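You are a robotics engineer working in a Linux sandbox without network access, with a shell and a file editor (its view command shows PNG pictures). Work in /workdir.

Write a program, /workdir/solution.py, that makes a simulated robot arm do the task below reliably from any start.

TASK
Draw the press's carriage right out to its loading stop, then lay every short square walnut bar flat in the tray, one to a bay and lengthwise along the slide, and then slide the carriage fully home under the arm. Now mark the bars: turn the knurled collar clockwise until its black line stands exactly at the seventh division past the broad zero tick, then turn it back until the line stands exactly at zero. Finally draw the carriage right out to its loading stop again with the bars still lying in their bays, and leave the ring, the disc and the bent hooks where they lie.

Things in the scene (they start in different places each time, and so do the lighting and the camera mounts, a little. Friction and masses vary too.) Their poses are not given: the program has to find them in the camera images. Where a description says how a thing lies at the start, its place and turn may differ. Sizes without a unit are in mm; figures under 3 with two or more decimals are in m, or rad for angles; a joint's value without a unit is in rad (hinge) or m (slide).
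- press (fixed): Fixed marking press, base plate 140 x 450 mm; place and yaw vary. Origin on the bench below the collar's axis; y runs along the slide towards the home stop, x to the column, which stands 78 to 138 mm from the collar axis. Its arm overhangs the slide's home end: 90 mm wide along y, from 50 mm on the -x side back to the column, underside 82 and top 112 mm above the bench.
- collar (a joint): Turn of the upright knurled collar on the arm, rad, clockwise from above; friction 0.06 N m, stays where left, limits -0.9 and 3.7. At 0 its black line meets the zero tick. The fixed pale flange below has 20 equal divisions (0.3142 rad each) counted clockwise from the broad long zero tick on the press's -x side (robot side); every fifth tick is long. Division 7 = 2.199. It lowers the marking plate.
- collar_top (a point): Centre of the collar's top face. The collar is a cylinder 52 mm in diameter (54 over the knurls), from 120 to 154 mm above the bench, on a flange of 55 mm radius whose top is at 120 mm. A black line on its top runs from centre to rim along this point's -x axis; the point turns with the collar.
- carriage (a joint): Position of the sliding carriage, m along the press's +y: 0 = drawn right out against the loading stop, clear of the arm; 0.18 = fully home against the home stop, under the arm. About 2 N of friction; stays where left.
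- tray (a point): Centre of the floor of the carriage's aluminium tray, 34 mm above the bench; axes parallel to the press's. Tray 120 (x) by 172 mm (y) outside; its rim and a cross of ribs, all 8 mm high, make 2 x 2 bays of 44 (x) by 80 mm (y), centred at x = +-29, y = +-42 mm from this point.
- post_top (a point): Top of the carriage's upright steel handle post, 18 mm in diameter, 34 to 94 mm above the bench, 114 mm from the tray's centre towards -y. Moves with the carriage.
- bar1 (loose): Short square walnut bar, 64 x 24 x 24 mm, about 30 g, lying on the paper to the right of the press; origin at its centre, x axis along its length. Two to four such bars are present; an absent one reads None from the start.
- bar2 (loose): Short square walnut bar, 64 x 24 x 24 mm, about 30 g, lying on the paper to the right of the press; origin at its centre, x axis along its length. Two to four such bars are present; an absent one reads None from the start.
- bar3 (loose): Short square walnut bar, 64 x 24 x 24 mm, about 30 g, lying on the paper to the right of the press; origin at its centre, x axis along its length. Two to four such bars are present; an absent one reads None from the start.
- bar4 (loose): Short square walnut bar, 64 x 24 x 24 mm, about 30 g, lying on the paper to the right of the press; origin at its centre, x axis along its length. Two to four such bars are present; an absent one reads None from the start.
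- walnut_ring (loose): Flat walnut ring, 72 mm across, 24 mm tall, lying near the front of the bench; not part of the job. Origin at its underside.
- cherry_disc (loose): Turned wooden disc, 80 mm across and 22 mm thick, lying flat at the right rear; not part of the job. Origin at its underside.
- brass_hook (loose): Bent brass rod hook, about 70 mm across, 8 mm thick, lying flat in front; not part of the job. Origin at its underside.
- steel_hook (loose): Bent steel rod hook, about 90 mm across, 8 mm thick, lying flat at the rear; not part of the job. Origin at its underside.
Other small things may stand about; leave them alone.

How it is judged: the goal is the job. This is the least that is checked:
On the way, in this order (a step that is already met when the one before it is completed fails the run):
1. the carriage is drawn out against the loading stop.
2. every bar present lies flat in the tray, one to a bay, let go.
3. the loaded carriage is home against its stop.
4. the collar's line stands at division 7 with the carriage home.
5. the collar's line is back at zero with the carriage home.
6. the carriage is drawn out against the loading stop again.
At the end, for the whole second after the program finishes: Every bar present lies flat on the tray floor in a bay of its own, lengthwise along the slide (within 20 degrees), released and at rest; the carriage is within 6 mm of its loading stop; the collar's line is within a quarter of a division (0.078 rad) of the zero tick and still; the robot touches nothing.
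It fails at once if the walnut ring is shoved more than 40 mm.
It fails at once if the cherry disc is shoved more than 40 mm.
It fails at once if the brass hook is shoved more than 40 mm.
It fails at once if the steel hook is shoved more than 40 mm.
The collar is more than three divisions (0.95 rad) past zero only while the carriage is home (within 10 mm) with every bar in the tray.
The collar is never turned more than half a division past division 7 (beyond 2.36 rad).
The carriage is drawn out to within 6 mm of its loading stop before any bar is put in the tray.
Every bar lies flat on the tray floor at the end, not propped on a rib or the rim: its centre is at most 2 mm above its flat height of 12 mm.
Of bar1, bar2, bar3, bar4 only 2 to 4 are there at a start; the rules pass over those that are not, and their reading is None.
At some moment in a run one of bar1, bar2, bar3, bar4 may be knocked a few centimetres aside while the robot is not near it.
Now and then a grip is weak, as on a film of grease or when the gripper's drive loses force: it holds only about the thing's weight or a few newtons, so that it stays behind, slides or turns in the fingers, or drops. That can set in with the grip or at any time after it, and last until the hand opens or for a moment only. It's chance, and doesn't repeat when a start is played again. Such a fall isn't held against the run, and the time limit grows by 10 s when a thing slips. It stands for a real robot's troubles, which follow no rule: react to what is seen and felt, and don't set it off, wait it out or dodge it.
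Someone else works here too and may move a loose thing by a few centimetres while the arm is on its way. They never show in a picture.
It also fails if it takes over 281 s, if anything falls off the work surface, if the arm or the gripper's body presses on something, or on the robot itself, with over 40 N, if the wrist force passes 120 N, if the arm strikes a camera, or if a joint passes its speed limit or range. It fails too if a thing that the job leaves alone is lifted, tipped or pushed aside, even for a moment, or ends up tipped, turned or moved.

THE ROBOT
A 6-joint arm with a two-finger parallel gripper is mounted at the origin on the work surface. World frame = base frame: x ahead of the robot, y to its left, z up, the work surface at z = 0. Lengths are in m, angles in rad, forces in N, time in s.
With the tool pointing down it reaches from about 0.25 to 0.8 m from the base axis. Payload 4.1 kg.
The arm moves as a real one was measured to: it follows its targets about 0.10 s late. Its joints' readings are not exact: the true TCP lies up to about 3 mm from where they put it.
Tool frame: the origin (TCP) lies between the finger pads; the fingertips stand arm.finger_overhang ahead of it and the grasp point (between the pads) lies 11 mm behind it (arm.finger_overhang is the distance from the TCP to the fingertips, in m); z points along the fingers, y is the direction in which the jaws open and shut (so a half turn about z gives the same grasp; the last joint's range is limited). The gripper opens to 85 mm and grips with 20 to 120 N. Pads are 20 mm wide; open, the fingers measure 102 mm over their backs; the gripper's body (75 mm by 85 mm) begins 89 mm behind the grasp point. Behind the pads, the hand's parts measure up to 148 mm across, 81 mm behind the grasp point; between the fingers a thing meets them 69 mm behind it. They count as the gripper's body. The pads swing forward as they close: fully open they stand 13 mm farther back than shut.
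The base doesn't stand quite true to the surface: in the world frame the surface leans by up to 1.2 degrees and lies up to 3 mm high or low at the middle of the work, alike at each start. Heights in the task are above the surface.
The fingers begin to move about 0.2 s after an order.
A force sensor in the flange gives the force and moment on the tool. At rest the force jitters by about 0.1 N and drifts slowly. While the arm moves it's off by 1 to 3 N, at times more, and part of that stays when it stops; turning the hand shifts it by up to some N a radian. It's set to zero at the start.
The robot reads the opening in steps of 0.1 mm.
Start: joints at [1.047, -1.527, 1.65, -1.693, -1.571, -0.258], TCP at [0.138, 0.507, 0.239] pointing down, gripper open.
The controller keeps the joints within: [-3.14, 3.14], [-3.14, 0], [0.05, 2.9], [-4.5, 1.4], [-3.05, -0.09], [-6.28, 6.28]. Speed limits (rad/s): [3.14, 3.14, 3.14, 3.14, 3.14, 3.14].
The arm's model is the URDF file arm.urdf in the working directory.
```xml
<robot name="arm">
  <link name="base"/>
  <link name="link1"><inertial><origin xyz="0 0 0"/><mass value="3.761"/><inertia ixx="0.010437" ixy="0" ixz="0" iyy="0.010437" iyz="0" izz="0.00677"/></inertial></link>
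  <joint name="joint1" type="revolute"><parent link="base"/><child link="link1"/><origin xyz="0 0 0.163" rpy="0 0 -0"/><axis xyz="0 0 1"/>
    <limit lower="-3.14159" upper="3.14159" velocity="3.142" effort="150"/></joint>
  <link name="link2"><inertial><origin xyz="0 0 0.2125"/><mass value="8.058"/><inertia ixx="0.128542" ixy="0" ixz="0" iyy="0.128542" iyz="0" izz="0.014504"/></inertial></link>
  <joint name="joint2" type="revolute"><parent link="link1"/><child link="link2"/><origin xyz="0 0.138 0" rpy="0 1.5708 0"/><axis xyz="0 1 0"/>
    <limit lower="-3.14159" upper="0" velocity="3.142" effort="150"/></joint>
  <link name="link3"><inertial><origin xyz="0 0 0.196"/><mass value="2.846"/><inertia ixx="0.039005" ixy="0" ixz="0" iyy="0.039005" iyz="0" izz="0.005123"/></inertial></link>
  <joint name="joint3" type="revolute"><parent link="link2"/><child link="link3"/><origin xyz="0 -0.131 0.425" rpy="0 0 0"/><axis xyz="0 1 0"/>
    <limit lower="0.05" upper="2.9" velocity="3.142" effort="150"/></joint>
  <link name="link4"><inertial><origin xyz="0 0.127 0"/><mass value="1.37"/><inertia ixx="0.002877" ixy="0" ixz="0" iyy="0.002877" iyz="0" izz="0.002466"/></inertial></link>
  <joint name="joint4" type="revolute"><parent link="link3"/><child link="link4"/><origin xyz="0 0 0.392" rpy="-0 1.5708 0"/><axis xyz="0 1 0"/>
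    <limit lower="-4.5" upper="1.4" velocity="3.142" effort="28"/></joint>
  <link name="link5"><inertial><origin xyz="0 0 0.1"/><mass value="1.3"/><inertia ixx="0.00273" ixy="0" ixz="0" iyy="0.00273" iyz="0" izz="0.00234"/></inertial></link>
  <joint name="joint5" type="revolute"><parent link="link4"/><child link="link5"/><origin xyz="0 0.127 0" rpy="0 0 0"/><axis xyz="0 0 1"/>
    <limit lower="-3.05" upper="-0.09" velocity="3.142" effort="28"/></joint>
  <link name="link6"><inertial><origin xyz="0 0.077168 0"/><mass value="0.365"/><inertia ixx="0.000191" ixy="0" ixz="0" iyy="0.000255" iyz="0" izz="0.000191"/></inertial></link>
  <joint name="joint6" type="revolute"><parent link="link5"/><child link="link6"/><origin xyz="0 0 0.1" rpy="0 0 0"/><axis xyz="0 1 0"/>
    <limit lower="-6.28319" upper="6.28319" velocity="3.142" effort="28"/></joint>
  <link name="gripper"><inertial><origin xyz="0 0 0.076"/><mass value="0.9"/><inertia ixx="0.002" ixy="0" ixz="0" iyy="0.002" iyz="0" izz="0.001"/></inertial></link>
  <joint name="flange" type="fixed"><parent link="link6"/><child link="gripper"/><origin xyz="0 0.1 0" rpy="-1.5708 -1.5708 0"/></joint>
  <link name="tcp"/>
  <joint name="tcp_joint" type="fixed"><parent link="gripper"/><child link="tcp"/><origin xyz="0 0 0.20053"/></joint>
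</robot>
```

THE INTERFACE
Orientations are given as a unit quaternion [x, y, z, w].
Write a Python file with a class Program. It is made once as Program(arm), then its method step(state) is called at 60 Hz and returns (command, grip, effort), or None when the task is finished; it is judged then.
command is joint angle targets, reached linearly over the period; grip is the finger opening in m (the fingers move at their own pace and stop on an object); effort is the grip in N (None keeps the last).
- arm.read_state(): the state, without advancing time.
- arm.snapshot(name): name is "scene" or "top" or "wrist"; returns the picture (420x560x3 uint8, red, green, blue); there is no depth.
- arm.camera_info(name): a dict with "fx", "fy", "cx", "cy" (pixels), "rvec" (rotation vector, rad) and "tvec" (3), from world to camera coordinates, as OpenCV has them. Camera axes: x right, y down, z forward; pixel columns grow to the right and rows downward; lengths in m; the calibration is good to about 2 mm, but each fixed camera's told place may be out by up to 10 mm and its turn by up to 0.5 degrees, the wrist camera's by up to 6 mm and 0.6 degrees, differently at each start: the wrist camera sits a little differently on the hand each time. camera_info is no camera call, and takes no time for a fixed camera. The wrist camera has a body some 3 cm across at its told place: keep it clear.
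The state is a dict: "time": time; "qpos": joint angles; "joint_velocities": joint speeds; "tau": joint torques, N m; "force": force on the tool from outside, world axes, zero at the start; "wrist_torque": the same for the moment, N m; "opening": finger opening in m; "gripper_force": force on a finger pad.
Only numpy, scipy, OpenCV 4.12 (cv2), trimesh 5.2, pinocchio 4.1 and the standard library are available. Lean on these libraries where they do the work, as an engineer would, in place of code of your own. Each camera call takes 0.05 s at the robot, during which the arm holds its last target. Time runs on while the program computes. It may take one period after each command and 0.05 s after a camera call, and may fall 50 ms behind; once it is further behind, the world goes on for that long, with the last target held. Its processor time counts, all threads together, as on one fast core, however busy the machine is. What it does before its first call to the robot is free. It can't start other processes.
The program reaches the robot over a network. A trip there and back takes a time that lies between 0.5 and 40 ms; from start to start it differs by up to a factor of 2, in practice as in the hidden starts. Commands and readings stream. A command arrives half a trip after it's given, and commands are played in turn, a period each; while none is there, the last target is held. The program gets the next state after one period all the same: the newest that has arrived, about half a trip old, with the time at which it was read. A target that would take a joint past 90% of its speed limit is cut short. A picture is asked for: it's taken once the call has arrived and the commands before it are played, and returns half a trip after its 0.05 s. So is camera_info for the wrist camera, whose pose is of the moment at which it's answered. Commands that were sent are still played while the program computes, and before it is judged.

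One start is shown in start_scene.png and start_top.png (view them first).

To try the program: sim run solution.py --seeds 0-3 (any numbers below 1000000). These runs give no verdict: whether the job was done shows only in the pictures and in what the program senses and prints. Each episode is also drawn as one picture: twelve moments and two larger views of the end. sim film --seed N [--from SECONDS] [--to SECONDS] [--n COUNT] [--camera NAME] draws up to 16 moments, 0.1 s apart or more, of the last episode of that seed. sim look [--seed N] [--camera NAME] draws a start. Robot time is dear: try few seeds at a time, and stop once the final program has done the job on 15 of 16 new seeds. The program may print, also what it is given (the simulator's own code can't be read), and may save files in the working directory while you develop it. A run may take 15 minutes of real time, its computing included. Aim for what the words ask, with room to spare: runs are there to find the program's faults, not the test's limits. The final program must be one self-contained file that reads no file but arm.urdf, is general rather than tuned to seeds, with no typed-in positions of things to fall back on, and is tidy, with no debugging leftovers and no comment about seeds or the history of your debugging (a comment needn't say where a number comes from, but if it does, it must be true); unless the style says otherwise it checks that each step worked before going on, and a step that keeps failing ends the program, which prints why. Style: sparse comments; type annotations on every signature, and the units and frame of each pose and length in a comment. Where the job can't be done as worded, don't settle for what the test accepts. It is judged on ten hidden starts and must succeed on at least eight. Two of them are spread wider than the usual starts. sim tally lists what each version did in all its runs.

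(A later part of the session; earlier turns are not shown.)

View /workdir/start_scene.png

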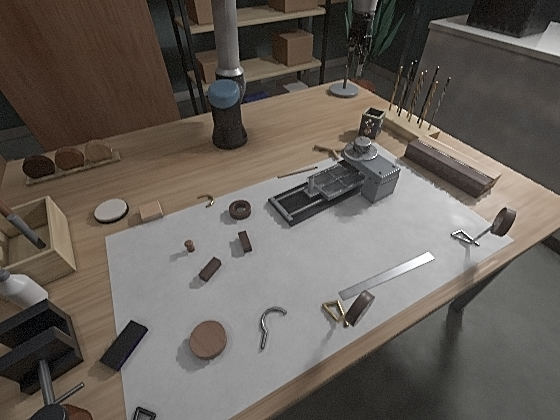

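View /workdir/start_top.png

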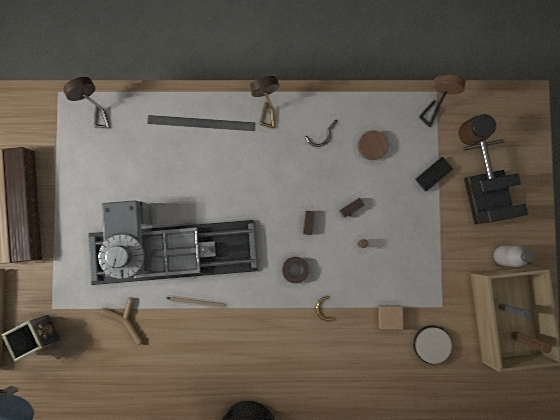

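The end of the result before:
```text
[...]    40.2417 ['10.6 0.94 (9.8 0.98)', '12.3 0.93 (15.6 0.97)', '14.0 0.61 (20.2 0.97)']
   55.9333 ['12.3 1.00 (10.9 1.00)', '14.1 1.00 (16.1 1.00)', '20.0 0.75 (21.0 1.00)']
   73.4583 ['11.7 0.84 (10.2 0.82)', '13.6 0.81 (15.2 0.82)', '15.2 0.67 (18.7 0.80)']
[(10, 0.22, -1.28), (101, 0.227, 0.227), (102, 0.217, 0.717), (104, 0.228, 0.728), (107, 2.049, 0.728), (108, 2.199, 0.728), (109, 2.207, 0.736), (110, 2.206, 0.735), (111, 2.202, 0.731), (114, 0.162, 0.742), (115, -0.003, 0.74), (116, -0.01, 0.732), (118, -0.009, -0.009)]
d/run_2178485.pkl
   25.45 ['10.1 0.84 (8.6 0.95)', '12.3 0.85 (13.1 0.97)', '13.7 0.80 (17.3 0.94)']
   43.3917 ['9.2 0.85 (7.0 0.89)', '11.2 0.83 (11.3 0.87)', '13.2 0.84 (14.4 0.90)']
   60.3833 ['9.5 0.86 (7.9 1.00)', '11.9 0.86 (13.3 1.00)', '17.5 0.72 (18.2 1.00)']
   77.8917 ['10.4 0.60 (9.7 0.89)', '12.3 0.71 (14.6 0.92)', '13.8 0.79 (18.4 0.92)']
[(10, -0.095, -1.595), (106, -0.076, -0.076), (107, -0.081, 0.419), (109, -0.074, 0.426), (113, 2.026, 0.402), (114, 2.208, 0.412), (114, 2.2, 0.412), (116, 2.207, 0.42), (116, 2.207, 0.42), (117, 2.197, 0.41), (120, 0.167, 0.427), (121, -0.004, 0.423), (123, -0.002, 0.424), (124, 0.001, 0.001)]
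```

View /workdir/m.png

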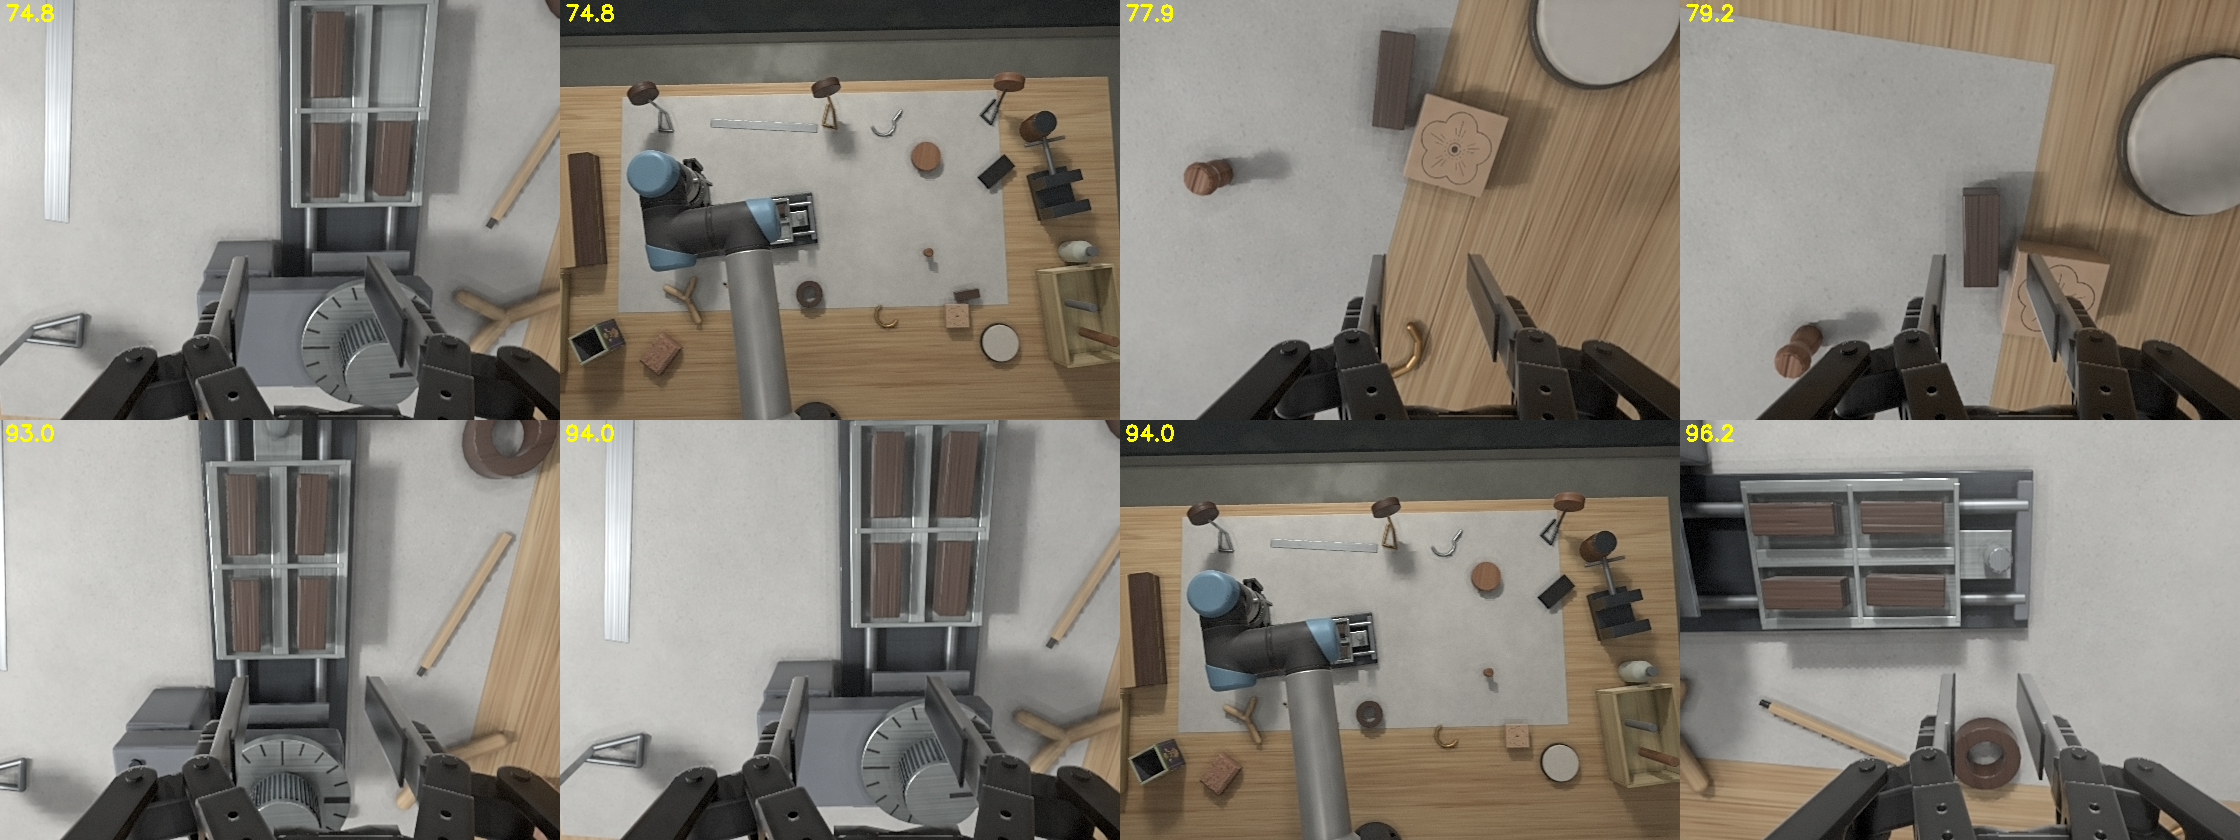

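```bash
cd /workdir; cat > t5.py <<'E'
import solution as S,pickle,sys
from solution import *
np.set_printoptions(precision=1,suppress=True,linewidth=150)
def V(s): return View.of(s['im'],s['info'],s['tcp']@s['mount'])
out=[]
for f in sys.argv[1:]:
    d=pickle.load(open(f,'rb')); W=[s for s in d['shots'] if s['n']=='wrist' and abs(s['tcp'][2,3]-.205)<.002 and s['t']>15]
    print(f)
    for s in W:
        v=V(s); o=[]; im=s['im'].copy()
        for sp in spot_bars(v,patch_of((0,-HOME),.15,.05)):
            if press_height(sp.centre)==0: continue
            b=fit_bar([v],np.r_[sp.centre[:2],.046,sp.state[3:]],FLAT); k=np.argmin([np.linalg.norm(b.centre-bay_centre(i)) for i in range(4)])
            o.append('%s %.2f/%.2f %s'%(b.bay(),b.score,sp.score,(b.centre-bay_centre(k))*1e3))
            if b.bay() is None:
                big=cv2.resize(im,None,fx=5,fy=5,interpolation=cv2.INTER_CUBIC); p,n,e,sh=trace_outline(v,b.frame,.003)
                for q in e[sh]: cv2.circle(big,tuple((q*5+2).astype(int)),2,(255,0,0),-1)
                cv2.polylines(big,[cv2.convexHull((v.project(transform(b.frame,BAR_CORNERS))*5+2).astype('i4'))],True,(0,255,0))
                out.append(cv2.getRectSubPix(big,(300,560),tuple(v.project(b.centre)*5))[...,::-1])
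        print('  %.0f'%s['t'],' | '.join(o))
if out: cv2.imwrite('m.png',np.hstack(out[:7]))
E
python3 t5.py d/run_2178*.pkl; cat > t6.py <<'E'
from solution import *
import pickle
np.set_printoptions(precision=4,suppress=True)
d=pickle.load(open('d/run_2178485.pkl','rb')); g=lambda t:min([s for s in d['shots'] if s['n']=='wrist'],key=lambda s:abs(s['t']-t))
def ray(s,u,v,C): i=s['info']; return C[:3,3],C[:3,:3]@[(u-i['cx'])/i['fx'],(v-i['cy'])/i['fy'],1]
for pa,pb in (((81,177),(113,360)),):
    a,b=g(77.9),g(79.2); o1,d1=ray(a,*pa,a['tcp']@a['mount']);o2,d2=ray(b,*pb,b['tcp']@b['mount']); t=np.linalg.lstsq(np.c_[d1,-d2],o2-o1)[0]; print('knob top',o1+t[0]*d1,o2+t[1]*d2)
s=g(77.9); cv2.imwrite('m2.png',cv2.resize(s['im'][240:,120:500,::-1],None,fx=4,fy=4,interpolation=cv2.INTER_CUBIC)*1.6)
for n,(u,v),x in (('tip',(348,256),.01),('padend',(378,362),.01),('pin',(424,338),.0135),('outer',(447,345),.0135)):
    o,dd=ray(s,u,v,s['mount']); print(n,o+dd*(x-o[0])/dd[0])
E
python3 t6.py
```

View /workdir/m.png

View /workdir/m2.png

```text
d/run_2178353.pkl
  24 
  40 0 0.92/1.00 [ 1.1 -0.   0.7]
  56 1 0.87/1.00 [1.4 2.  0.1] | 0 0.96/1.00 [1.  0.4 0.4]
  72 1 0.93/1.00 [1.3 1.3 0.7] | 0 0.96/1.00 [-9.8  0.6  1.2] | 2 0.87/0.98 [ 1.1  2.  -1.2]
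  88 3 1.00/1.00 [ 1.2  1.4 -0.4] | 1 0.91/1.00 [1.3 1.7 0.7] | 0 0.96/1.00 [-9.9  0.4  1.5] | 2 0.87/0.98 [ 1.   2.  -1.1]
  130 3 1.00/1.00 [ 1.2  1.4 -0.4] | 1 0.91/1.00 [1.2 0.9 0.5] | 0 0.96/1.00 [-9.8  0.6  1.1] | 2 0.91/0.98 [ 1.2  1.8 -0.7]
d/run_2178443.pkl
  23 
  38 0 0.72/0.88 [1.1 1.1 0.2]
  53 1 0.93/0.98 [ 1.2  0.4 -0.3] | 0 0.72/0.88 [1.  1.1 0.3]
  69 2 0.81/1.00 [0.6 1.4 0.1] | 1 0.94/0.98 [ 1.2  0.4 -0.4] | None 0.68/0.87 [1.  1.1 0.3]
  70 None 0.63/1.00 [-1.5  0.2  0.5] | None 0.69/1.00 [1.1 0.2 0.2] | None 0.59/0.96 [ 1.4 -0.1  0.5]
  72 2 0.83/0.98 [ 1.5  2.7 -1.2] | 1 0.90/0.97 [2.1 0.3 1.1] | 0 0.87/0.86 [ 2.7  1.1 -0.9]
  87 3 0.91/1.00 [ 0.8  0.9 -0.4] | 2 0.79/1.00 [ 0.6  1.4 -0. ] | 1 0.94/0.97 [ 1.1  0.4 -0.1] | None 0.68/0.86 [1.  1.2 0.1]
  88 3 0.89/1.00 [ 0.7  0.7 -1.2] | None 0.63/1.00 [-1.7  0.4 -0. ] | None 0.64/1.00 [1.  0.3 0. ] | None 0.49/0.96 [ 1.4 -1.3  0.2]
  89 None 0.63/0.98 [1.1 0.6 0.6] | 2 0.85/0.97 [ 1.4 -0.1 -1.3] | 1 0.87/0.96 [2.4 0.5 0.5] | 0 0.89/0.85 [ 2.6  1.5 -0.7]
  130 3 0.93/1.00 [ 0.8  0.8 -0.6] | 2 0.77/1.00 [ 0.6  1.6 -0.1] | 1 0.94/0.97 [ 1.2  0.4 -0.2] | None 0.68/0.86 [1.  1.1 0.2]
  131 3 0.89/1.00 [ 0.7  0.7 -1.1] | None 0.69/1.00 [-1.6  0.2  0.3] | None 0.69/1.00 [1.1 0.3 0.2] | None 0.57/0.96 [ 1.4 -0.   0.4]
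  133 None 0.63/0.98 [1.1 0.6 0.7] | 2 0.85/0.98 [ 1.4 -0.1 -1.2] | 1 0.88/0.96 [2.4 0.5 0.6] | 0 0.87/0.86 [ 2.7  1.4 -0.7]
d/run_2178485.pkl
  22 
  40 None 0.68/0.96 [ 1.4  1.1 -0.8]
  41 0 0.96/0.98 [ 0.6  1.1 -2. ]
  57 None 0.70/0.96 [ 1.2  0.8 -0.4] | None 0.63/0.95 [ 1.5  0.4 -1.1]
  58 1 0.91/1.00 [ 1.4  0.2 -2.3] | 0 1.00/0.98 [ 0.6  1.  -1.9]
  74 2 0.87/1.00 [ 0.8  0.3 -0.1] | None 0.62/0.97 [ 1.5  3.4 -0.9] | None 0.65/0.94 [ 1.5  0.4 -1.1]
  75 1 0.95/1.00 [ 1.3  0.2 -2.1] | 2 1.00/0.98 [ 0.3  0.2 -2.6] | 0 0.98/0.98 [ 0.6  1.1 -1.9]
  93 3 0.98/1.00 [ 2.   0.7 -2.4] | 2 0.94/1.00 [ 0.8  0.3 -0.6] | None 0.68/0.96 [ 1.5  1.2 -1.2] | None 0.69/0.93 [ 1.5  0.4 -1.1]
  94 1 0.91/1.00 [ 1.5  0.2 -2.1] | 3 1.00/1.00 [ 1.7  0.7 -2.6] | 2 0.98/0.99 [ 0.5  0.  -2.2] | 0 0.98/0.97 [ 0.6  1.1 -2.1]
  136 3 1.00/1.00 [ 2.   0.8 -2.7] | 2 0.91/1.00 [ 0.8  0.5 -0.1] | None 0.64/0.97 [ 1.5  3.4 -1. ] | None 0.69/0.93 [ 1.5  0.5 -1.1]
  137 1 0.91/1.00 [ 1.3  0.2 -2.4] | 3 0.98/1.00 [ 1.8  0.8 -2.3] | 2 0.98/0.99 [ 0.5  0.1 -2.2] | 0 0.96/0.97 [ 0.6  1.2 -2.1]
knob top [-0.1384 -0.6252  0.0314] [-0.139  -0.6252  0.0311]
tip [0.01   0.021  0.0033]
padend [ 0.01    0.015  -0.0814]
pin [ 0.0135  0.0307 -0.0748]
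outer [ 0.0135  0.0363 -0.0785]
[ WARN:0@0.585] global loadsave.cpp:1063 imwrite_ Unsupported depth image for selected encoder is fallbacked to CV_8U.
```

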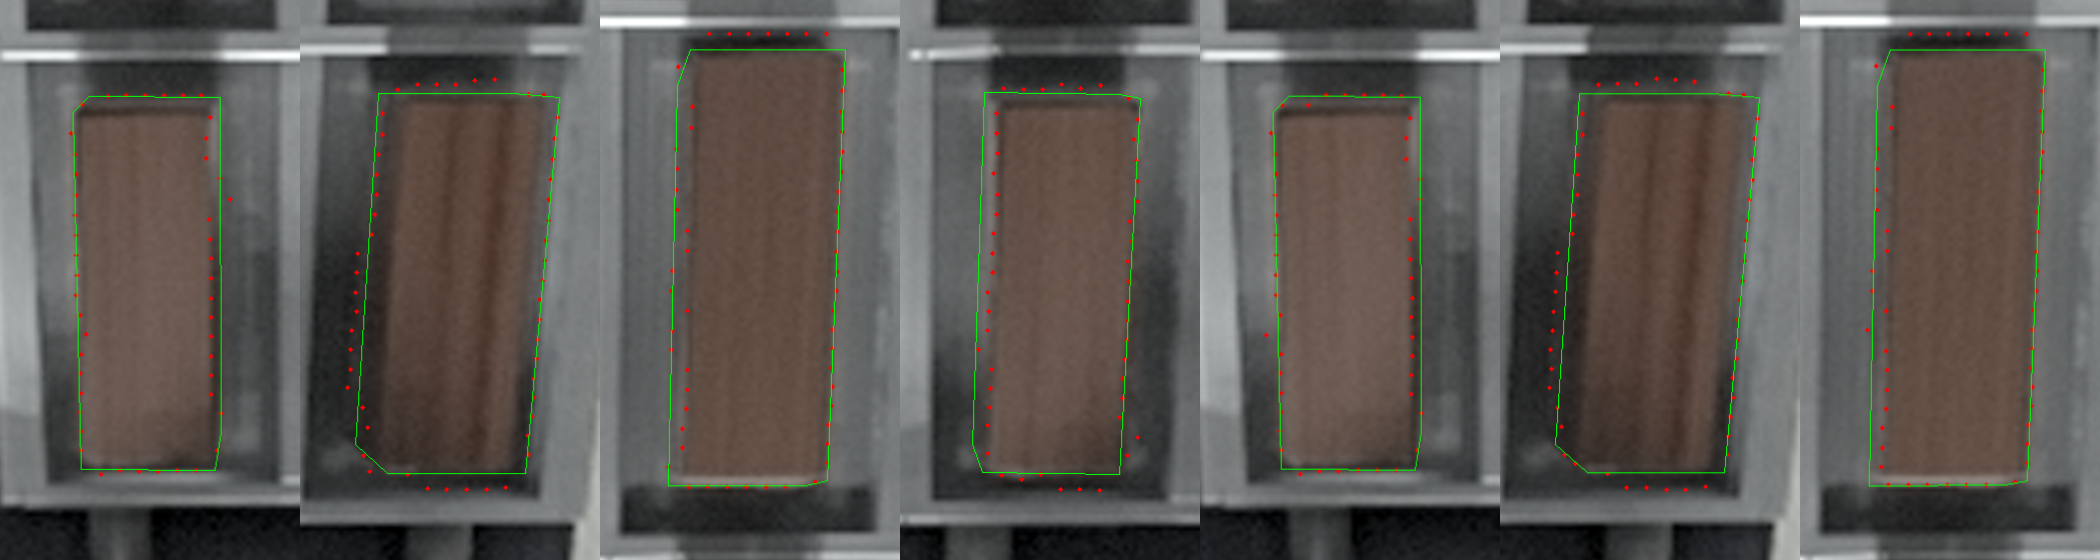

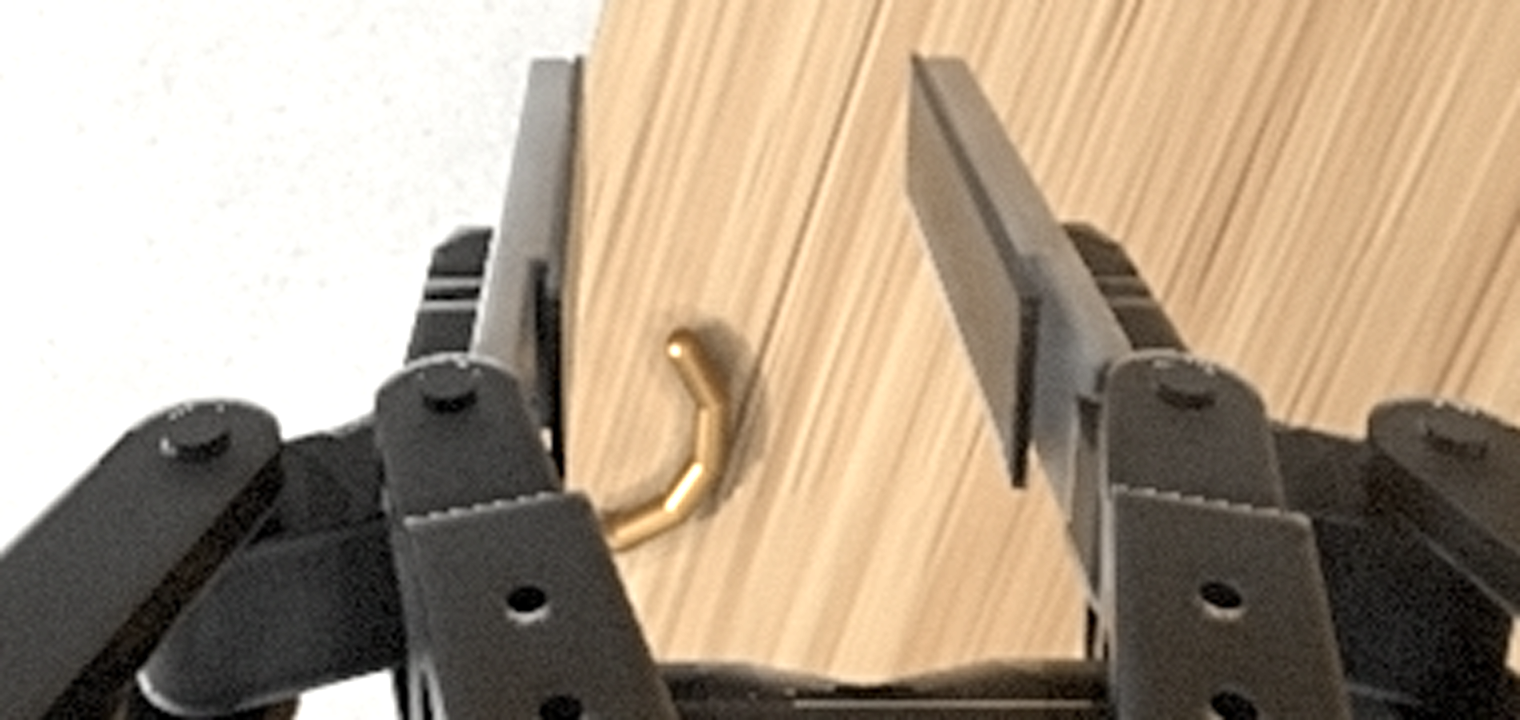

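```bash
cd /workdir; python3 - <<'E'
from ed import *
sub('BAR_CORNERS = np.array(list(product((-1, 1), repeat=3))) * BAR_HALF','BAR_CORNERS = np.array(list(product((-1, 1), repeat=3))) * (BAR_HALF - 0.0002)  # as its outline shows')
between('''        corners = transform(self.frame, BAR_CORNERS)
        # Propped''','    def lies_at','''        corners = transform(self.frame, BAR_CORNERS)
        # Propped on its end, a bar is told by its place; propped on its side, by a wider outline.
        room = np.array(BAY_HALF) + [0.002, -0.001]
        for bay in range(len(BAYS)):
            inside = (abs(corners - bay_centre(bay))[:, :2] < room).all()
            central = abs(self.centre[0] - bay_centre(bay)[0]) < 0.003
            if inside and self.score > (GOOD_FIT if central else 0.8) and abs(wrap(self.yaw - np.pi / 2, np.pi)) < 0.25:
                return bay
        return None

''')
between('FLAT = (0.01','def fit_resting_bar','')
sub('''@dataclass
class Bar:''','''# How far a fit may stray from its guess: m and rad, laid out as Bar.state.
FLAT = (0.01, 0.01, 0.002, 0.3, 0.005, 0.005)
LEVEL = (0.01, 0.01, 0.01, 0.3, 0.005, 0.005)
PROPPED = (0.01, 0.01, 0.01, 0.3, 0.3, 0.3)
GOOD_FIT = 0.6  # share of the outline that must be found
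SURE_SPOT = 0.7


@dataclass
class Bar:''')
sub('''    return Bar(guess + x * spread, float(min(np.mean(abs(m) < 1.5) for m in misfits(x, traces))))''','''    state = guess + x * spread
    shares = [np.mean(abs(m) < 0.0018 * view.scale(state[:3])) for view, m in zip(views, misfits(x, traces))]
    return Bar(state, float(min(shares)))''')
sub('''shows):
''','''shows):
''') if 0 else None
sub('normals).sum(axis=1), 9.0)','normals).sum(axis=1), 99.0)')
sub('''    scale = view.focal[0] / np.linalg.norm(frame[:3, 3] - view.camera[:3, 3])
    offsets = span(reach * scale + 3, 0.25)''','''    offsets = span(reach * view.scale(frame[:3, 3]) + 3, 0.25)  # px''')
sub('''    def sample(self, layer''','''    def scale(self, point: Array) -> float:
        """Pixels per m at a point (m)."""
        return self.focal[0] / np.linalg.norm(point - self.camera[:3, 3])

    def sample(self, layer''')
sub('''def choose_grasp(view: View, bar: Bar) -> Grasp:''','''def clutter(above: View, near: View, points: Array) -> Array:
    """How surely (0 to 1) something stands at each of the points (m), from the two looks at a bar."""
    red, green, blue = np.moveaxis(above.sample(above.colour, points), -1, 0)
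    wood = np.maximum(above.sample(above.walnut, points), near.sample(near.walnut, points)) > 0.45
    black = (red + green + blue < 0.6) & (press_height(points) == 0)
    tinted = abs(red - blue) > 0.06 * (red + blue + 0.1)  # pale wood: a thing, or only the bare bench
    return np.maximum(wood | black, 0.15 * tinted)


def choose_grasp(above: View, near: View, bar: Bar) -> Grasp:''')
sub('''blocked = (view.sample(view.walnut, feet) > 0.45) | (press_height(feet) > bar.centre[2] + 0.001)''','''blocked = np.maximum(clutter(above, near, feet), press_height(feet) > bar.centre[2] + 0.001)''')
sub('slices = ((0.028, 0.018,','slices = ((0.04, 0.018,')
sub('''        return -0.006 < self.state["opening"] - width < 0.003''','''        return -0.005 < self.state["opening"] - width < 0.003''')
between('class Program:',None,'''class Program:
    def __init__(self, arm: Any) -> None:
        self.robot = Robot(arm)
        self.parking = self.robot.target[:3, 3]  # m, world frame: the arm hides none of the paper from here
        self.bench_places = np.zeros((0, 3))  # m, where the centre of a loose bar may be
        self.carriage = (OUT + HOME) / 2  # m, as last seen or felt
        self.bar_count = 2  # the least number of bars known to be present
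        self.false_spots: list[Bar] = []  # where a closer look found no bar
        self.job = self.run()

    def step(self, state: dict) -> Optional[tuple[Array, float, float]]:
        self.robot.update(state)
        try:
            next(self.job)
        except StopIteration:
            return None
        return self.robot.joints, self.robot.grip, GRIP_FORCE

    def report(self, message: str) -> None:
        print(f"{self.robot.state['time']:6.1f} s  {message}")

    def run(self) -> Steps:
        robot = self.robot
        try:
            yield from self.locate_press()
            at_collar = robot.frame
            yield from self.slide_carriage(OUT)
            # The joints' errors change along the slide, so tray work is tied to where the tray was seen.
            robot.frame = at_tray = at_collar @ pose([0.0, self.carriage - OUT, 0.0])
            yield from self.load_bars(all_known=False)
            robot.frame = at_collar
            yield from self.slide_carriage(HOME)
            yield from self.turn_collar(7 * DIVISION)
            yield from self.turn_collar(0.0)
            yield from self.slide_carriage(OUT)
            robot.frame = at_tray
            yield from self.load_bars(all_known=True)
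            yield from self.keep_carriage_out()
            self.report("job done")
        except Failure as failure:
            self.report(f"stopped: {failure}")

    def locate_press(self) -> Steps:
        """Find the press from above, then refine its pose and the camera's mount on the flange's ticks."""
        robot = self.robot
        top = robot.look_from_top()
        robot.frame = rough_press = find_press(top)
        places = transform(np.linalg.inv(rough_press), find_paper(top))
        self.bench_places = places[places[:, 1] < -0.04]
        told_mount = robot.mount
        sightings, misfit = [], np.inf
        # TCP x, y, z (m), yaw and pitch (rad); the pitched views tell the camera's height on the hand.
        stations = [(0.0, -0.02, 0.22, 1.5, 0.0), (-0.03, -0.01, 0.20, 1.5, 0.35), (-0.03, 0.08, 0.22, 0.0, 0.0),
                    (-0.03, -0.08, 0.22, 0.0, 0.0), (-0.02, 0.03, 0.20, -1.5, -0.35), (-0.01, 0.03, 0.20, -1.5, 0.3),
                    (-0.03, 0.02, 0.20, -1.5, 0.0)]
        for x, y, z, yaw, pitch in stations:
            station = robot.within_reach(hand_pose([x, y, z], yaw, pitch))
            if robot.plan(station) is None:
                continue
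            yield from robot.move(station)
            view = yield from robot.look()
            points, pixels = find_ticks(view)
            if len(points) >= 8:
                sightings.append(Sighting(view, robot.frame @ robot.tcp, points, pixels))
                robot.frame, robot.mount, misfit = calibrate(sightings, rough_press, told_mount)
        if len(sightings) < 4 or misfit > 0.8:
            raise Failure("the flange's ticks could not be measured")
        self.report(f"press found from {len(sightings)} views, misfit {misfit:.2f} px")

    def travel(self, goal: Array, opening: float) -> Steps:
        """Take the empty hand to a TCP pose; the jaws go to the opening (m) once it has risen clear."""
        robot = self.robot
        way = np.linspace(robot.target[:3, 3], goal[:3, 3], 30)
        z = max(goal[2, 3], *map(safe_height, way))
        yield from robot.rise(min(z, CLEAR_Z), speed=0.3)
        robot.grip = opening
        yield from robot.move(at_height(goal, z))
        if z > goal[2, 3] + 0.001:
            yield from robot.move(goal, speed=0.3)

    # ---- carriage

    def see_carriage(self) -> Steps:
        robot = self.robot
        for x in (0.02, 0.06, -0.02):  # m; glare differs between the viewpoints
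            over_edge = robot.camera_over([x, self.carriage - HOME - TRAY_HALF[1]], CLEAR_Z, 0.0)
            yield from self.travel(over_edge, POST_OPENING)
            position = read_carriage((yield from robot.look()))
            if position is not None:
                self.carriage = position
                return
        raise Failure("the carriage could not be seen")

    def slide_carriage(self, stop: float) -> Steps:
        """Take the carriage by its post to OUT or HOME and see that it stays there."""
        yield from self.see_carriage()
        for _ in range(4):
            felt = yield from self.push_post(stop)
            yield from self.see_carriage()
            self.report(f"carriage seen at {1000 * self.carriage:.1f} mm, stop {'felt' if felt else 'not felt'}")
            if felt and abs(self.carriage - stop) < 0.005:
                return
        raise Failure("the carriage does not reach its stop")

    def keep_carriage_out(self) -> Steps:
        """Draw the carriage out again if it has been pushed off its stop; return whether it had."""
        yield from self.see_carriage()
        pushed = self.carriage > OUT + 0.0025
        if pushed:
            yield from self.slide_carriage(OUT)
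        return pushed

    def push_post(self, stop: float) -> Steps:
        """Grip the post and move it until the stop (m) is felt; return whether it was."""
        robot = self.robot
        way = 1.0 if stop == HOME else -1.0

        def at(position: float, z: float = POST_TOP - 0.011) -> Array:
            return hand_pose([0.0, position - HOME + POST_Y, z], 0.0)

        yield from robot.move(at(self.carriage, CLEAR_Z))
        yield from robot.move(at(self.carriage, POST_TOP + 0.02), speed=0.25)
        yield from robot.settle()
        if (yield from robot.move(at(self.carriage), speed=0.035, limit=8.0)):
            return False
        yield from robot.settle()
        zero = robot.force(5)
        yield from robot.jaws(0.0)
        felt = False
        if robot.holds(POST_DIAMETER):
            if not (yield from robot.move(at(stop - way * 0.006), speed=0.08, limit=15.0, zero=zero)):
                felt = yield from robot.move(at(stop + way * 0.007), speed=0.006, limit=9.0, zero=zero)
            yield from robot.settle()
            self.carriage = float(np.clip(robot.tcp[1, 3] + HOME - POST_Y, OUT, HOME))
        yield from robot.jaws(POST_OPENING)
        return felt

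    # ---- bars

    def load_bars(self, all_known: bool) -> Steps:
        """Lay bars in the bays until none is left elsewhere; all_known says that they have been counted."""
        expected = self.bar_count if all_known else 0
        searches = 0
        for _ in range(12):
            filled, strays = yield from self.survey_tray(expected)
            self.report(f"bars in their bays: {len(filled)}, astray on the press: {len(strays)}")
            expected = len(filled)
            self.bar_count = max(self.bar_count, len(filled))
            if len(filled) == (self.bar_count if all_known else len(BAYS)):
                return
            if strays and (yield from self.keep_carriage_out()):
                continue
            found = yield from self.find_next_bar(strays, filled)
            if found is not None:
                if (yield from self.pick(*found)):
                    expected += yield from self.place(*found, filled)
            elif len(filled) == self.bar_count:
                return
            elif (searches := searches + 1) < 3:
                self.false_spots.clear()
                expected = self.bar_count
            else:
                raise Failure("a bar is missing, or lies so that it cannot be measured")
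        raise Failure("the bars could not all be laid in the tray")

    def survey_tray(self, expected: int) -> Steps:
        """Return the bays that hold a well-laid bar, and any other bars on the press."""
        robot = self.robot
        filled: set[int] = set()
        strays: list[Bar] = []
        for x, y in ((0.0, -0.03), (0.05, 0.0), (-0.05, -0.04)):  # m from the tray; glare differs between them
            yield from self.travel(robot.camera_over([x, y - HOME], CLEAR_Z + 0.02, -np.pi / 2), FULL_OPEN)
            view = yield from robot.look()
            for spot in spot_bars(view, patch_of((0.0, -HOME), 0.15, bay_centre(0)[2] + 0.004)):
                bay = fit_bar([view], np.r_[spot.centre[:2], bay_centre(0)[2], spot.state[3:]], FLAT).bay()
                if bay is not None:
                    filled.add(bay)
                elif press_height(spot.centre) > 0 and all(spot.distance(other) > 0.02 for other in strays):
                    strays.append(spot)
            strays = [bar for bar in strays if not bar.lies_at(filled)]
            if not strays and len(filled) >= expected:
                break
        return filled, strays

    def find_next_bar(self, strays: list[Bar], filled: set[int]) -> Steps:
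        """Hover over a bar that is not in a bay; return it with a grasp, or None if there is none."""
        robot = self.robot
        for parked in (False, True):
            if parked:
                yield from self.travel(hand_pose(transform(np.linalg.inv(robot.frame), self.parking), 0.0), FULL_OPEN)
                yield from robot.settle()
            spots = [] if parked else list(strays)
            if not spots:
                spots = spot_bars(robot.look_from_top(), self.bench_places)
            for spot in spots:
                if spot.lies_at(filled) or any(spot.distance(other) < 0.02 for other in self.false_spots):
                    continue
                if parked or strays or spot.score > SURE_SPOT:
                    found = yield from self.measure_bar(spot, filled)
                    if found is not None:
                        return found
        return None

    def measure_bar(self, spot: Bar, filled: set[int]) -> Steps:
        """See a bar from two sides and end hovering over it; return it with a grasp, or None."""
        robot = self.robot
        first = spot
        for x, y in ((0.0, 0.0), (-0.04, 0.0), (0.0, 0.03)):  # m from the bar; glare differs between them
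            station = robot.camera_over(spot.centre[:2] + [x, y], CLEAR_Z, yaw_of(PLAIN_GRASP.tcp(spot)))
            if first.score > SURE_SPOT:
                station[2, 3] = max(safe_height(station[:3, 3]), safe_height(spot.centre))
            yield from self.travel(station, PLAIN_GRASP.opening)
            above = yield from robot.look()
            rest_z = min(press_height(spot.centre), TRAY_FLOOR + 0.004) + BAR_HALF[2]
            fits = [fit_resting_bar([above], near) for near in spot_bars(above, patch_of(spot.centre, 0.11, rest_z))]
            fits = [fit for fit in fits if fit.score > GOOD_FIT and not fit.lies_at(filled)]
            if not fits:
                if first.score > SURE_SPOT:
                    continue
                break
            spot = min(fits, key=spot.distance)
            hover = at_height(PLAIN_GRASP.tcp(spot), max(spot.centre[2], rest_z) + 0.066)
            while hand_overlap(hover, FULL_OPEN) > 0:
                hover[2, 3] += 0.01
            if spot.centre[1] > PLATE_Y[0] - 0.13:
                yield from robot.move(at_height(hover, station[2, 3]))
            yield from robot.move(hover, speed=0.25)
            near = yield from robot.look()
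            bar = fit_resting_bar([above, near], spot)
            if bar.score > GOOD_FIT and bar.distance(spot) < 0.008 and bar.centre[2] > 0.005:
                if abs(bar.centre[2] - BAR_HALF[2]) < 0.004:  # it lies on the bench
                    bar.state[2] = (bar.centre[2] + BAR_HALF[2]) / 2
                self.bar_count = max(self.bar_count, len(filled) + 1)
                return bar, choose_grasp(above, near, bar)
            self.report("the two looks at a bar disagree; looking again")
        self.false_spots.append(first)
        return None

    def pick(self, bar: Bar, grasp: Grasp) -> Steps:
        """Grip a bar from the hover and lift it a little; return whether it came along."""
        robot = self.robot
        tcp = grasp.tcp(bar)
        if grasp != PLAIN_GRASP:
            yield from robot.move(at_height(tcp, robot.target[2, 3]))
            yield from robot.jaws(grasp.opening)
        if ((yield from robot.move(pose([0.0, 0.0, 0.025]) @ tcp, speed=0.06, limit=10.0))
                or (yield from robot.move(tcp, speed=0.03, limit=7.0))):
            self.report("the fingers met something on the way down")
            return False
        yield from robot.settle()
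        yield from robot.jaws(0.0)
        if robot.holds(grasp.width):
            yield from robot.shift([0.0, 0.0, 0.015], speed=0.06)
            yield from robot.settle()
            if robot.holds(grasp.width):
                if robot.state["gripper_force"] > 0.4 * GRIP_FORCE:
                    return True
                yield from robot.move(tcp, speed=0.02, limit=3.0)
        self.report("the grip on the bar did not hold")
        yield from robot.jaws(grasp.opening)
        return False

    def place(self, bar: Bar, grasp: Grasp, filled: set[int]) -> Steps:
        """Carry the held bar to a free bay and set it down by touch; return whether it got there."""
        robot = self.robot
        order = (0, 2, 1, 3) if grasp.turn else (0, 1, 2, 3)  # a hand turned across is wide beside the post
        bay = next(bay for bay in order if bay not in filled)
        if grasp.turn:
            seat = hand_pose(bay_centre(bay) + [0.0, 0.0, GRASP_RISE], 0.0)
        else:
            ahead = grasp.shift * np.cos(bar.yaw - yaw_of(robot.target))  # m from the bar's centre along the hand's x
            seat = hand_pose(bay_centre(bay) + [0.0, -ahead, GRASP_RISE], -np.pi / 2)

        route = carry_route(robot.target[:3, 3], seat[:3, 3])
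        yield from robot.rise(route[0][2], speed=0.2)
        for point in route:
            if robot.holds(grasp.width):
                yield from robot.move(hand_pose(point, yaw_of(seat)), speed=0.35)
        if robot.holds(grasp.width):
            yield from robot.move(pose([0.0, 0.0, 0.035]) @ seat, speed=0.15)
            yield from robot.settle()
            zero = robot.force(5)
            if not (yield from robot.move(pose([0.0, 0.0, 0.004]) @ seat, speed=0.03, limit=5.0, zero=zero)):
                yield from robot.move(pose([0.0, 0.0, -0.003]) @ seat, speed=0.008, limit=3.0, zero=zero)
            # The opening fingers must pass over the ribs.
            yield from robot.rise(max(robot.target[2, 3], seat[2, 3] - 0.0005) + 0.001)
            yield from robot.settle()
        arrived = robot.holds(grasp.width)
        if not arrived:
            self.report("the bar slipped out of the fingers")
        yield from robot.jaws(grasp.width + (0.008 if grasp.turn else 0.014))
        yield from robot.rise(CARRY_Z, speed=0.15)
        return arrived

    # ---- collar

    def see_collar(self, yaw: float) -> Steps:
        """Read the collar's turn (rad) from above it, with the hand at about that yaw (rad)."""
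        for offset in (0.0, -0.5, 0.5):
            yield from self.travel(hand_pose([0.0, 0.0, CLEAR_Z], yaw + offset), COLLAR_OPENING)
            angle = read_collar((yield from self.robot.look()))
            if angle is not None:
                return angle
        raise Failure("the collar's line could not be seen")

    def turn_collar(self, goal: float) -> Steps:
        """Turn the collar until its line, seen after letting go, stands at goal (rad, clockwise)."""
        robot = self.robot
        angle = yield from self.see_collar(0.4 if goal else yaw_of(robot.target))
        for _ in range(5):
            yield from self.twist_collar(angle, goal)
            angle = yield from self.see_collar(yaw_of(robot.target))
            self.report(f"collar seen at {angle / DIVISION:.2f} divisions")
            if abs(goal - angle) < 0.025:
                return
        raise Failure("the collar does not turn to its mark")

    def twist_collar(self, angle: float, goal: float) -> Steps:
        """Grip the collar, turn it from angle to goal (rad, clockwise) while watching its line, and let go."""
        robot = self.robot
        yaw = (goal - angle) / 2 - 0.6
        grip_point = [0.0, 0.0, COLLAR_TOP - 0.016]
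        yield from robot.move(hand_pose([0.0, 0.0, CLEAR_Z], yaw))
        yield from robot.settle()
        if (yield from robot.move(hand_pose(grip_point, yaw), speed=0.04, limit=8.0)):
            self.report("the fingers met something on the way down")
            return
        yield from robot.jaws(0.0)
        for _ in range(5):
            seen = read_collar((yield from robot.look()))
            seen = angle if seen is None else seen
            if abs(seen - angle) > 0.12 or not robot.holds(COLLAR_DIAMETER):
                self.report("the collar does not follow the fingers")
                break
            error = goal - seen
            if abs(error) < 0.008:
                break
            turn = error - 0.15 * np.sign(error) if abs(error) > 0.3 else error
            yaw, angle = yaw - turn, seen + turn
            yield from robot.move(hand_pose(grip_point, yaw), spin=0.9)
        yield from robot.jaws(COLLAR_OPENING)
        yield from robot.wait(0.3)
''')
sub('FLANGE_TOP, COLLAR_TOP, COLLAR_RADIUS = 0.120, 0.154, 0.027','FLANGE_TOP, COLLAR_TOP, COLLAR_DIAMETER = 0.120, 0.154, 0.052')
sub('POST_OPENING = 0.032','POST_OPENING, COLLAR_OPENING = 0.032, 0.075')
sub('''def transform(''','''def at_height(matrix: Array, z: float) -> Array:
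    """The same pose at height z (m)."""
    return pose([0.0, 0.0, z - matrix[2, 3]]) @ matrix


def transform(''')
sub('''def carry_route''','''def safe_height(point: Array) -> float:
    """TCP height (m) at which the hand may pass over a point (m)."""
    return CLEAR_Z if abs(point[0]) < 0.22 and point[1] > -0.16 else POST_TOP + 0.03


def carry_route''')
sub('''        if self.target[2, 3] < z - 0.001:
            yield from self.shift([0.0, 0.0, z - self.target[2, 3]], **options)''','''        if self.target[2, 3] < z - 0.0005:
            yield from self.move(at_height(self.target, z), **options)''')
E
bash go.sh 3-6; python3 peaks.py $(ls -t d/run_*|head -4)
```

```text
seed 3: ran (144.15 s, 1.79 s of it while the program computed)
  peaks (forces smoothed over 0.04 s; joint_speed as a share of its limit): {'wrist_N': 13.16, 'joint_speed': 0.57}; upsets: ['bar1 was moved 25 mm at 12.4 s', 'bar4 knocked at 39.8 s']
  printed:
      10.2 s  press found from 7 views, misfit 0.11 px
       press [0.5246 0.2444 0.0017] [0.0094 0.0003 0.0219] mount [-0.0007 -0.0008  0.0042] [0.0013 0.0028 0.0109]
      20.5 s  carriage seen at -1.5 mm, stop felt
      22.4 s  bars in their bays: 0, astray on the press: 0
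       bar [ 0.0133 -0.685   0.0107  0.5491 -0.0002  0.0017] 0.91 spot 0.98 0.009 [0.    0.    0.009]
       lowest z near end 51.9
      38.8 s  bars in their bays: 1, astray on the press: 0
       bar [ 0.0384 -0.4017  0.0118  2.8127 -0.0006 -0.0005] 0.92 spot 0.95 0.008 [0.    0.    0.009]
       lowest z near end 52.4
      56.8 s  bars in their bays: 1, astray on the press: 1
       bar [ 0.0251 -0.1292  0.0468  1.5627 -0.0001  0.0026] 0.89 spot 1.0 0.005 [0.    0.    0.009]
       lowest z near end 53.0
      72.0 s  bars in their bays: 2, astray on the press: 0
       bar [-0.0532 -0.5457  0.0116  1.2942 -0.0002  0.0031] 0.92 spot 0.9 0.008 [0.    0.    0.009]
       lowest z near end 52.5
      87.4 s  bars in their bays: 3, astray on the press: 0
      94.0 s  the two looks at a bar disagree; looking again
       nobar Bar(state=array([-0.249, -0.678,  0.012,  0.   ,  0.   ,  0.   ]), score=0.5419011116027832)
     107.9 s  carriage seen at 179.5 mm, stop felt
     118.4 s  collar seen at 7.01 divisions
     128.0 s  collar seen at -0.00 divisions
     138.9 s  carriage seen at -1.5 mm, stop felt
     140.8 s  bars in their bays: 3, astray on the press: 0
     142.8 s  job done
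    d/run_2184860.pkl
seed 4: ran (128.95 s, 1.88 s of it while the program computed)
  peaks (forces smoothed over 0.04 s; joint_speed as a share of its limit): {'wrist_N': 12.22, 'joint_speed': 0.57}
  printed:
      10.3 s  press found from 7 views, misfit 0.10 px
       press [0.6002 0.2148 0.0013] [ 0.0085  0.0008 -0.0979] mount [-0.0017 -0.0001 -0.0032] [ 0.0016 -0.0008  0.015 ]
      21.0 s  carriage seen at -1.5 mm, stop felt
      22.9 s  bars in their bays: 0, astray on the press: 0
       bar [-0.0819 -0.598   0.0115  0.7173  0.0001  0.0042] 0.98 spot 0.99 0.012 [0.    0.    0.009]
       lowest z near end 52.2
      38.8 s  bars in their bays: 1, astray on the press: 0
       bar [ 0.0383 -0.4866  0.0121  2.0774 -0.     -0.    ] 0.98 spot 0.95 0.009 [0.    0.    0.009]
       lowest z near end 58.6
      53.0 s  bars in their bays: 2, astray on the press: 0
       bar [-0.1466 -0.4588  0.0121  1.8413 -0.0001  0.0026] 0.94 spot 0.93 0.012 [0.    0.    0.009]
       lowest z near end 52.4
      67.8 s  bars in their bays: 3, astray on the press: 0
      74.7 s  the two looks at a bar disagree; looking again
      77.9 s  the two looks at a bar disagree; looking again
       nobar Bar(state=array([-0.254 , -0.6658,  0.012 ,  0.1745,  0.    ,  0.    ]), score=0.4496077299118042)
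      91.8 s  carriage seen at 179.5 mm, stop felt
     102.4 s  collar seen at 6.99 divisions
     112.9 s  collar seen at 0.01 divisions
     123.8 s  carriage seen at -1.5 mm, stop felt
     125.6 s  bars in their bays: 3, astray on the press: 0
     127.6 s  job done
    d/run_2184538.pkl
seed 5: ran (106.23 s, 0.98 s of it while the program computed)
  peaks (forces smoothed over 0.04 s; joint_speed as a share of its limit): {'wrist_N': 11.94, 'joint_speed': 0.57}; upsets: ['bar4 knocked at 57.9 s']
  printed:
      10.4 s  press found from 7 views, misfit 0.13 px
       press [0.6127 0.2082 0.0011] [ 0.0079  0.0023 -0.0487] mount [-0.0041 -0.0015 -0.0008] [-0.0023 -0.0022  0.004 ]
      20.6 s  carriage seen at -1.0 mm, stop felt
      22.5 s  bars in their bays: 0, astray on the press: 0
       bar [-0.0145 -0.4793  0.0122  1.9604  0.      0.0006] 0.98 spot 0.99 0.007 [0.    0.    0.009]
       lowest z near end 53.4
      37.6 s  bars in their bays: 1, astray on the press: 0
       bar [-0.2158 -0.561   0.0118  0.8325  0.0015  0.0036] 1.0 spot 0.98 0.006 [ 0.    -0.007  0.009]
       lowest z near end 52.4
      54.0 s  bars in their bays: 2, astray on the press: 0
      68.2 s  carriage seen at 180.0 mm, stop felt
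      78.8 s  collar seen at 6.99 divisions
      89.4 s  collar seen at 0.00 divisions
     100.2 s  carriage seen at -1.5 mm, stop felt
     103.0 s  bars in their bays: 2, astray on the press: 0
     104.9 s  job done
    d/run_2183930.pkl
seed 6: ran (107.04 s, 1.08 s of it while the program computed)
  peaks (forces smoothed over 0.04 s; joint_speed as a share of its limit): {'wrist_N': 12.43, 'joint_speed': 0.57}; upsets: ['bar1 knocked at 20.4 s']
  printed:
      10.7 s  press found from 7 views, misfit 0.10 px
       press [0.6874 0.1395 0.0002] [ 0.007   0.0024 -0.0278] mount [-0.0002 -0.0018  0.0058] [ 0.0014 -0.0001  0.0123]
      21.7 s  carriage seen at -1.0 mm, stop felt
      23.5 s  bars in their bays: 0, astray on the press: 0
       bar [-0.1786 -0.4578  0.0109  0.6953  0.0005  0.0029] 1.0 spot 0.81 0.003 [0.    0.    0.009]
       lowest z near end 51.9
      39.3 s  bars in their bays: 1, astray on the press: 0
       bar [-0.2583 -0.2361  0.0127  1.6753  0.0003  0.0034] 0.97 spot 0.73 0.005 [0.    0.    0.009]
       lowest z near end 52.1
      56.5 s  bars in their bays: 2, astray on the press: 0
      71.3 s  carriage seen at 180.0 mm, stop felt
      81.5 s  collar seen at 7.00 divisions
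      91.2 s  collar seen at 0.00 divisions
     102.0 s  carriage seen at -1.0 mm, stop felt
     103.8 s  bars in their bays: 2, astray on the press: 0
     105.7 s  job done
    d/run_2183936.pkl
seed 3 drawn, picture: /workdir/pics/film_11_3.png
seed 4 drawn, picture: /workdir/pics/film_11_4.png
seed 5 drawn, picture: /workdir/pics/film_11_5.png
seed 6 drawn, picture: /workdir/pics/film_11_6.png
4 run
d/run_2184860.pkl []
d/run_2184538.pkl []
d/run_2183936.pkl ['t84.2 y0 z138 F[-18.  -6.  17.] op52']
d/run_2183930.pkl []
```

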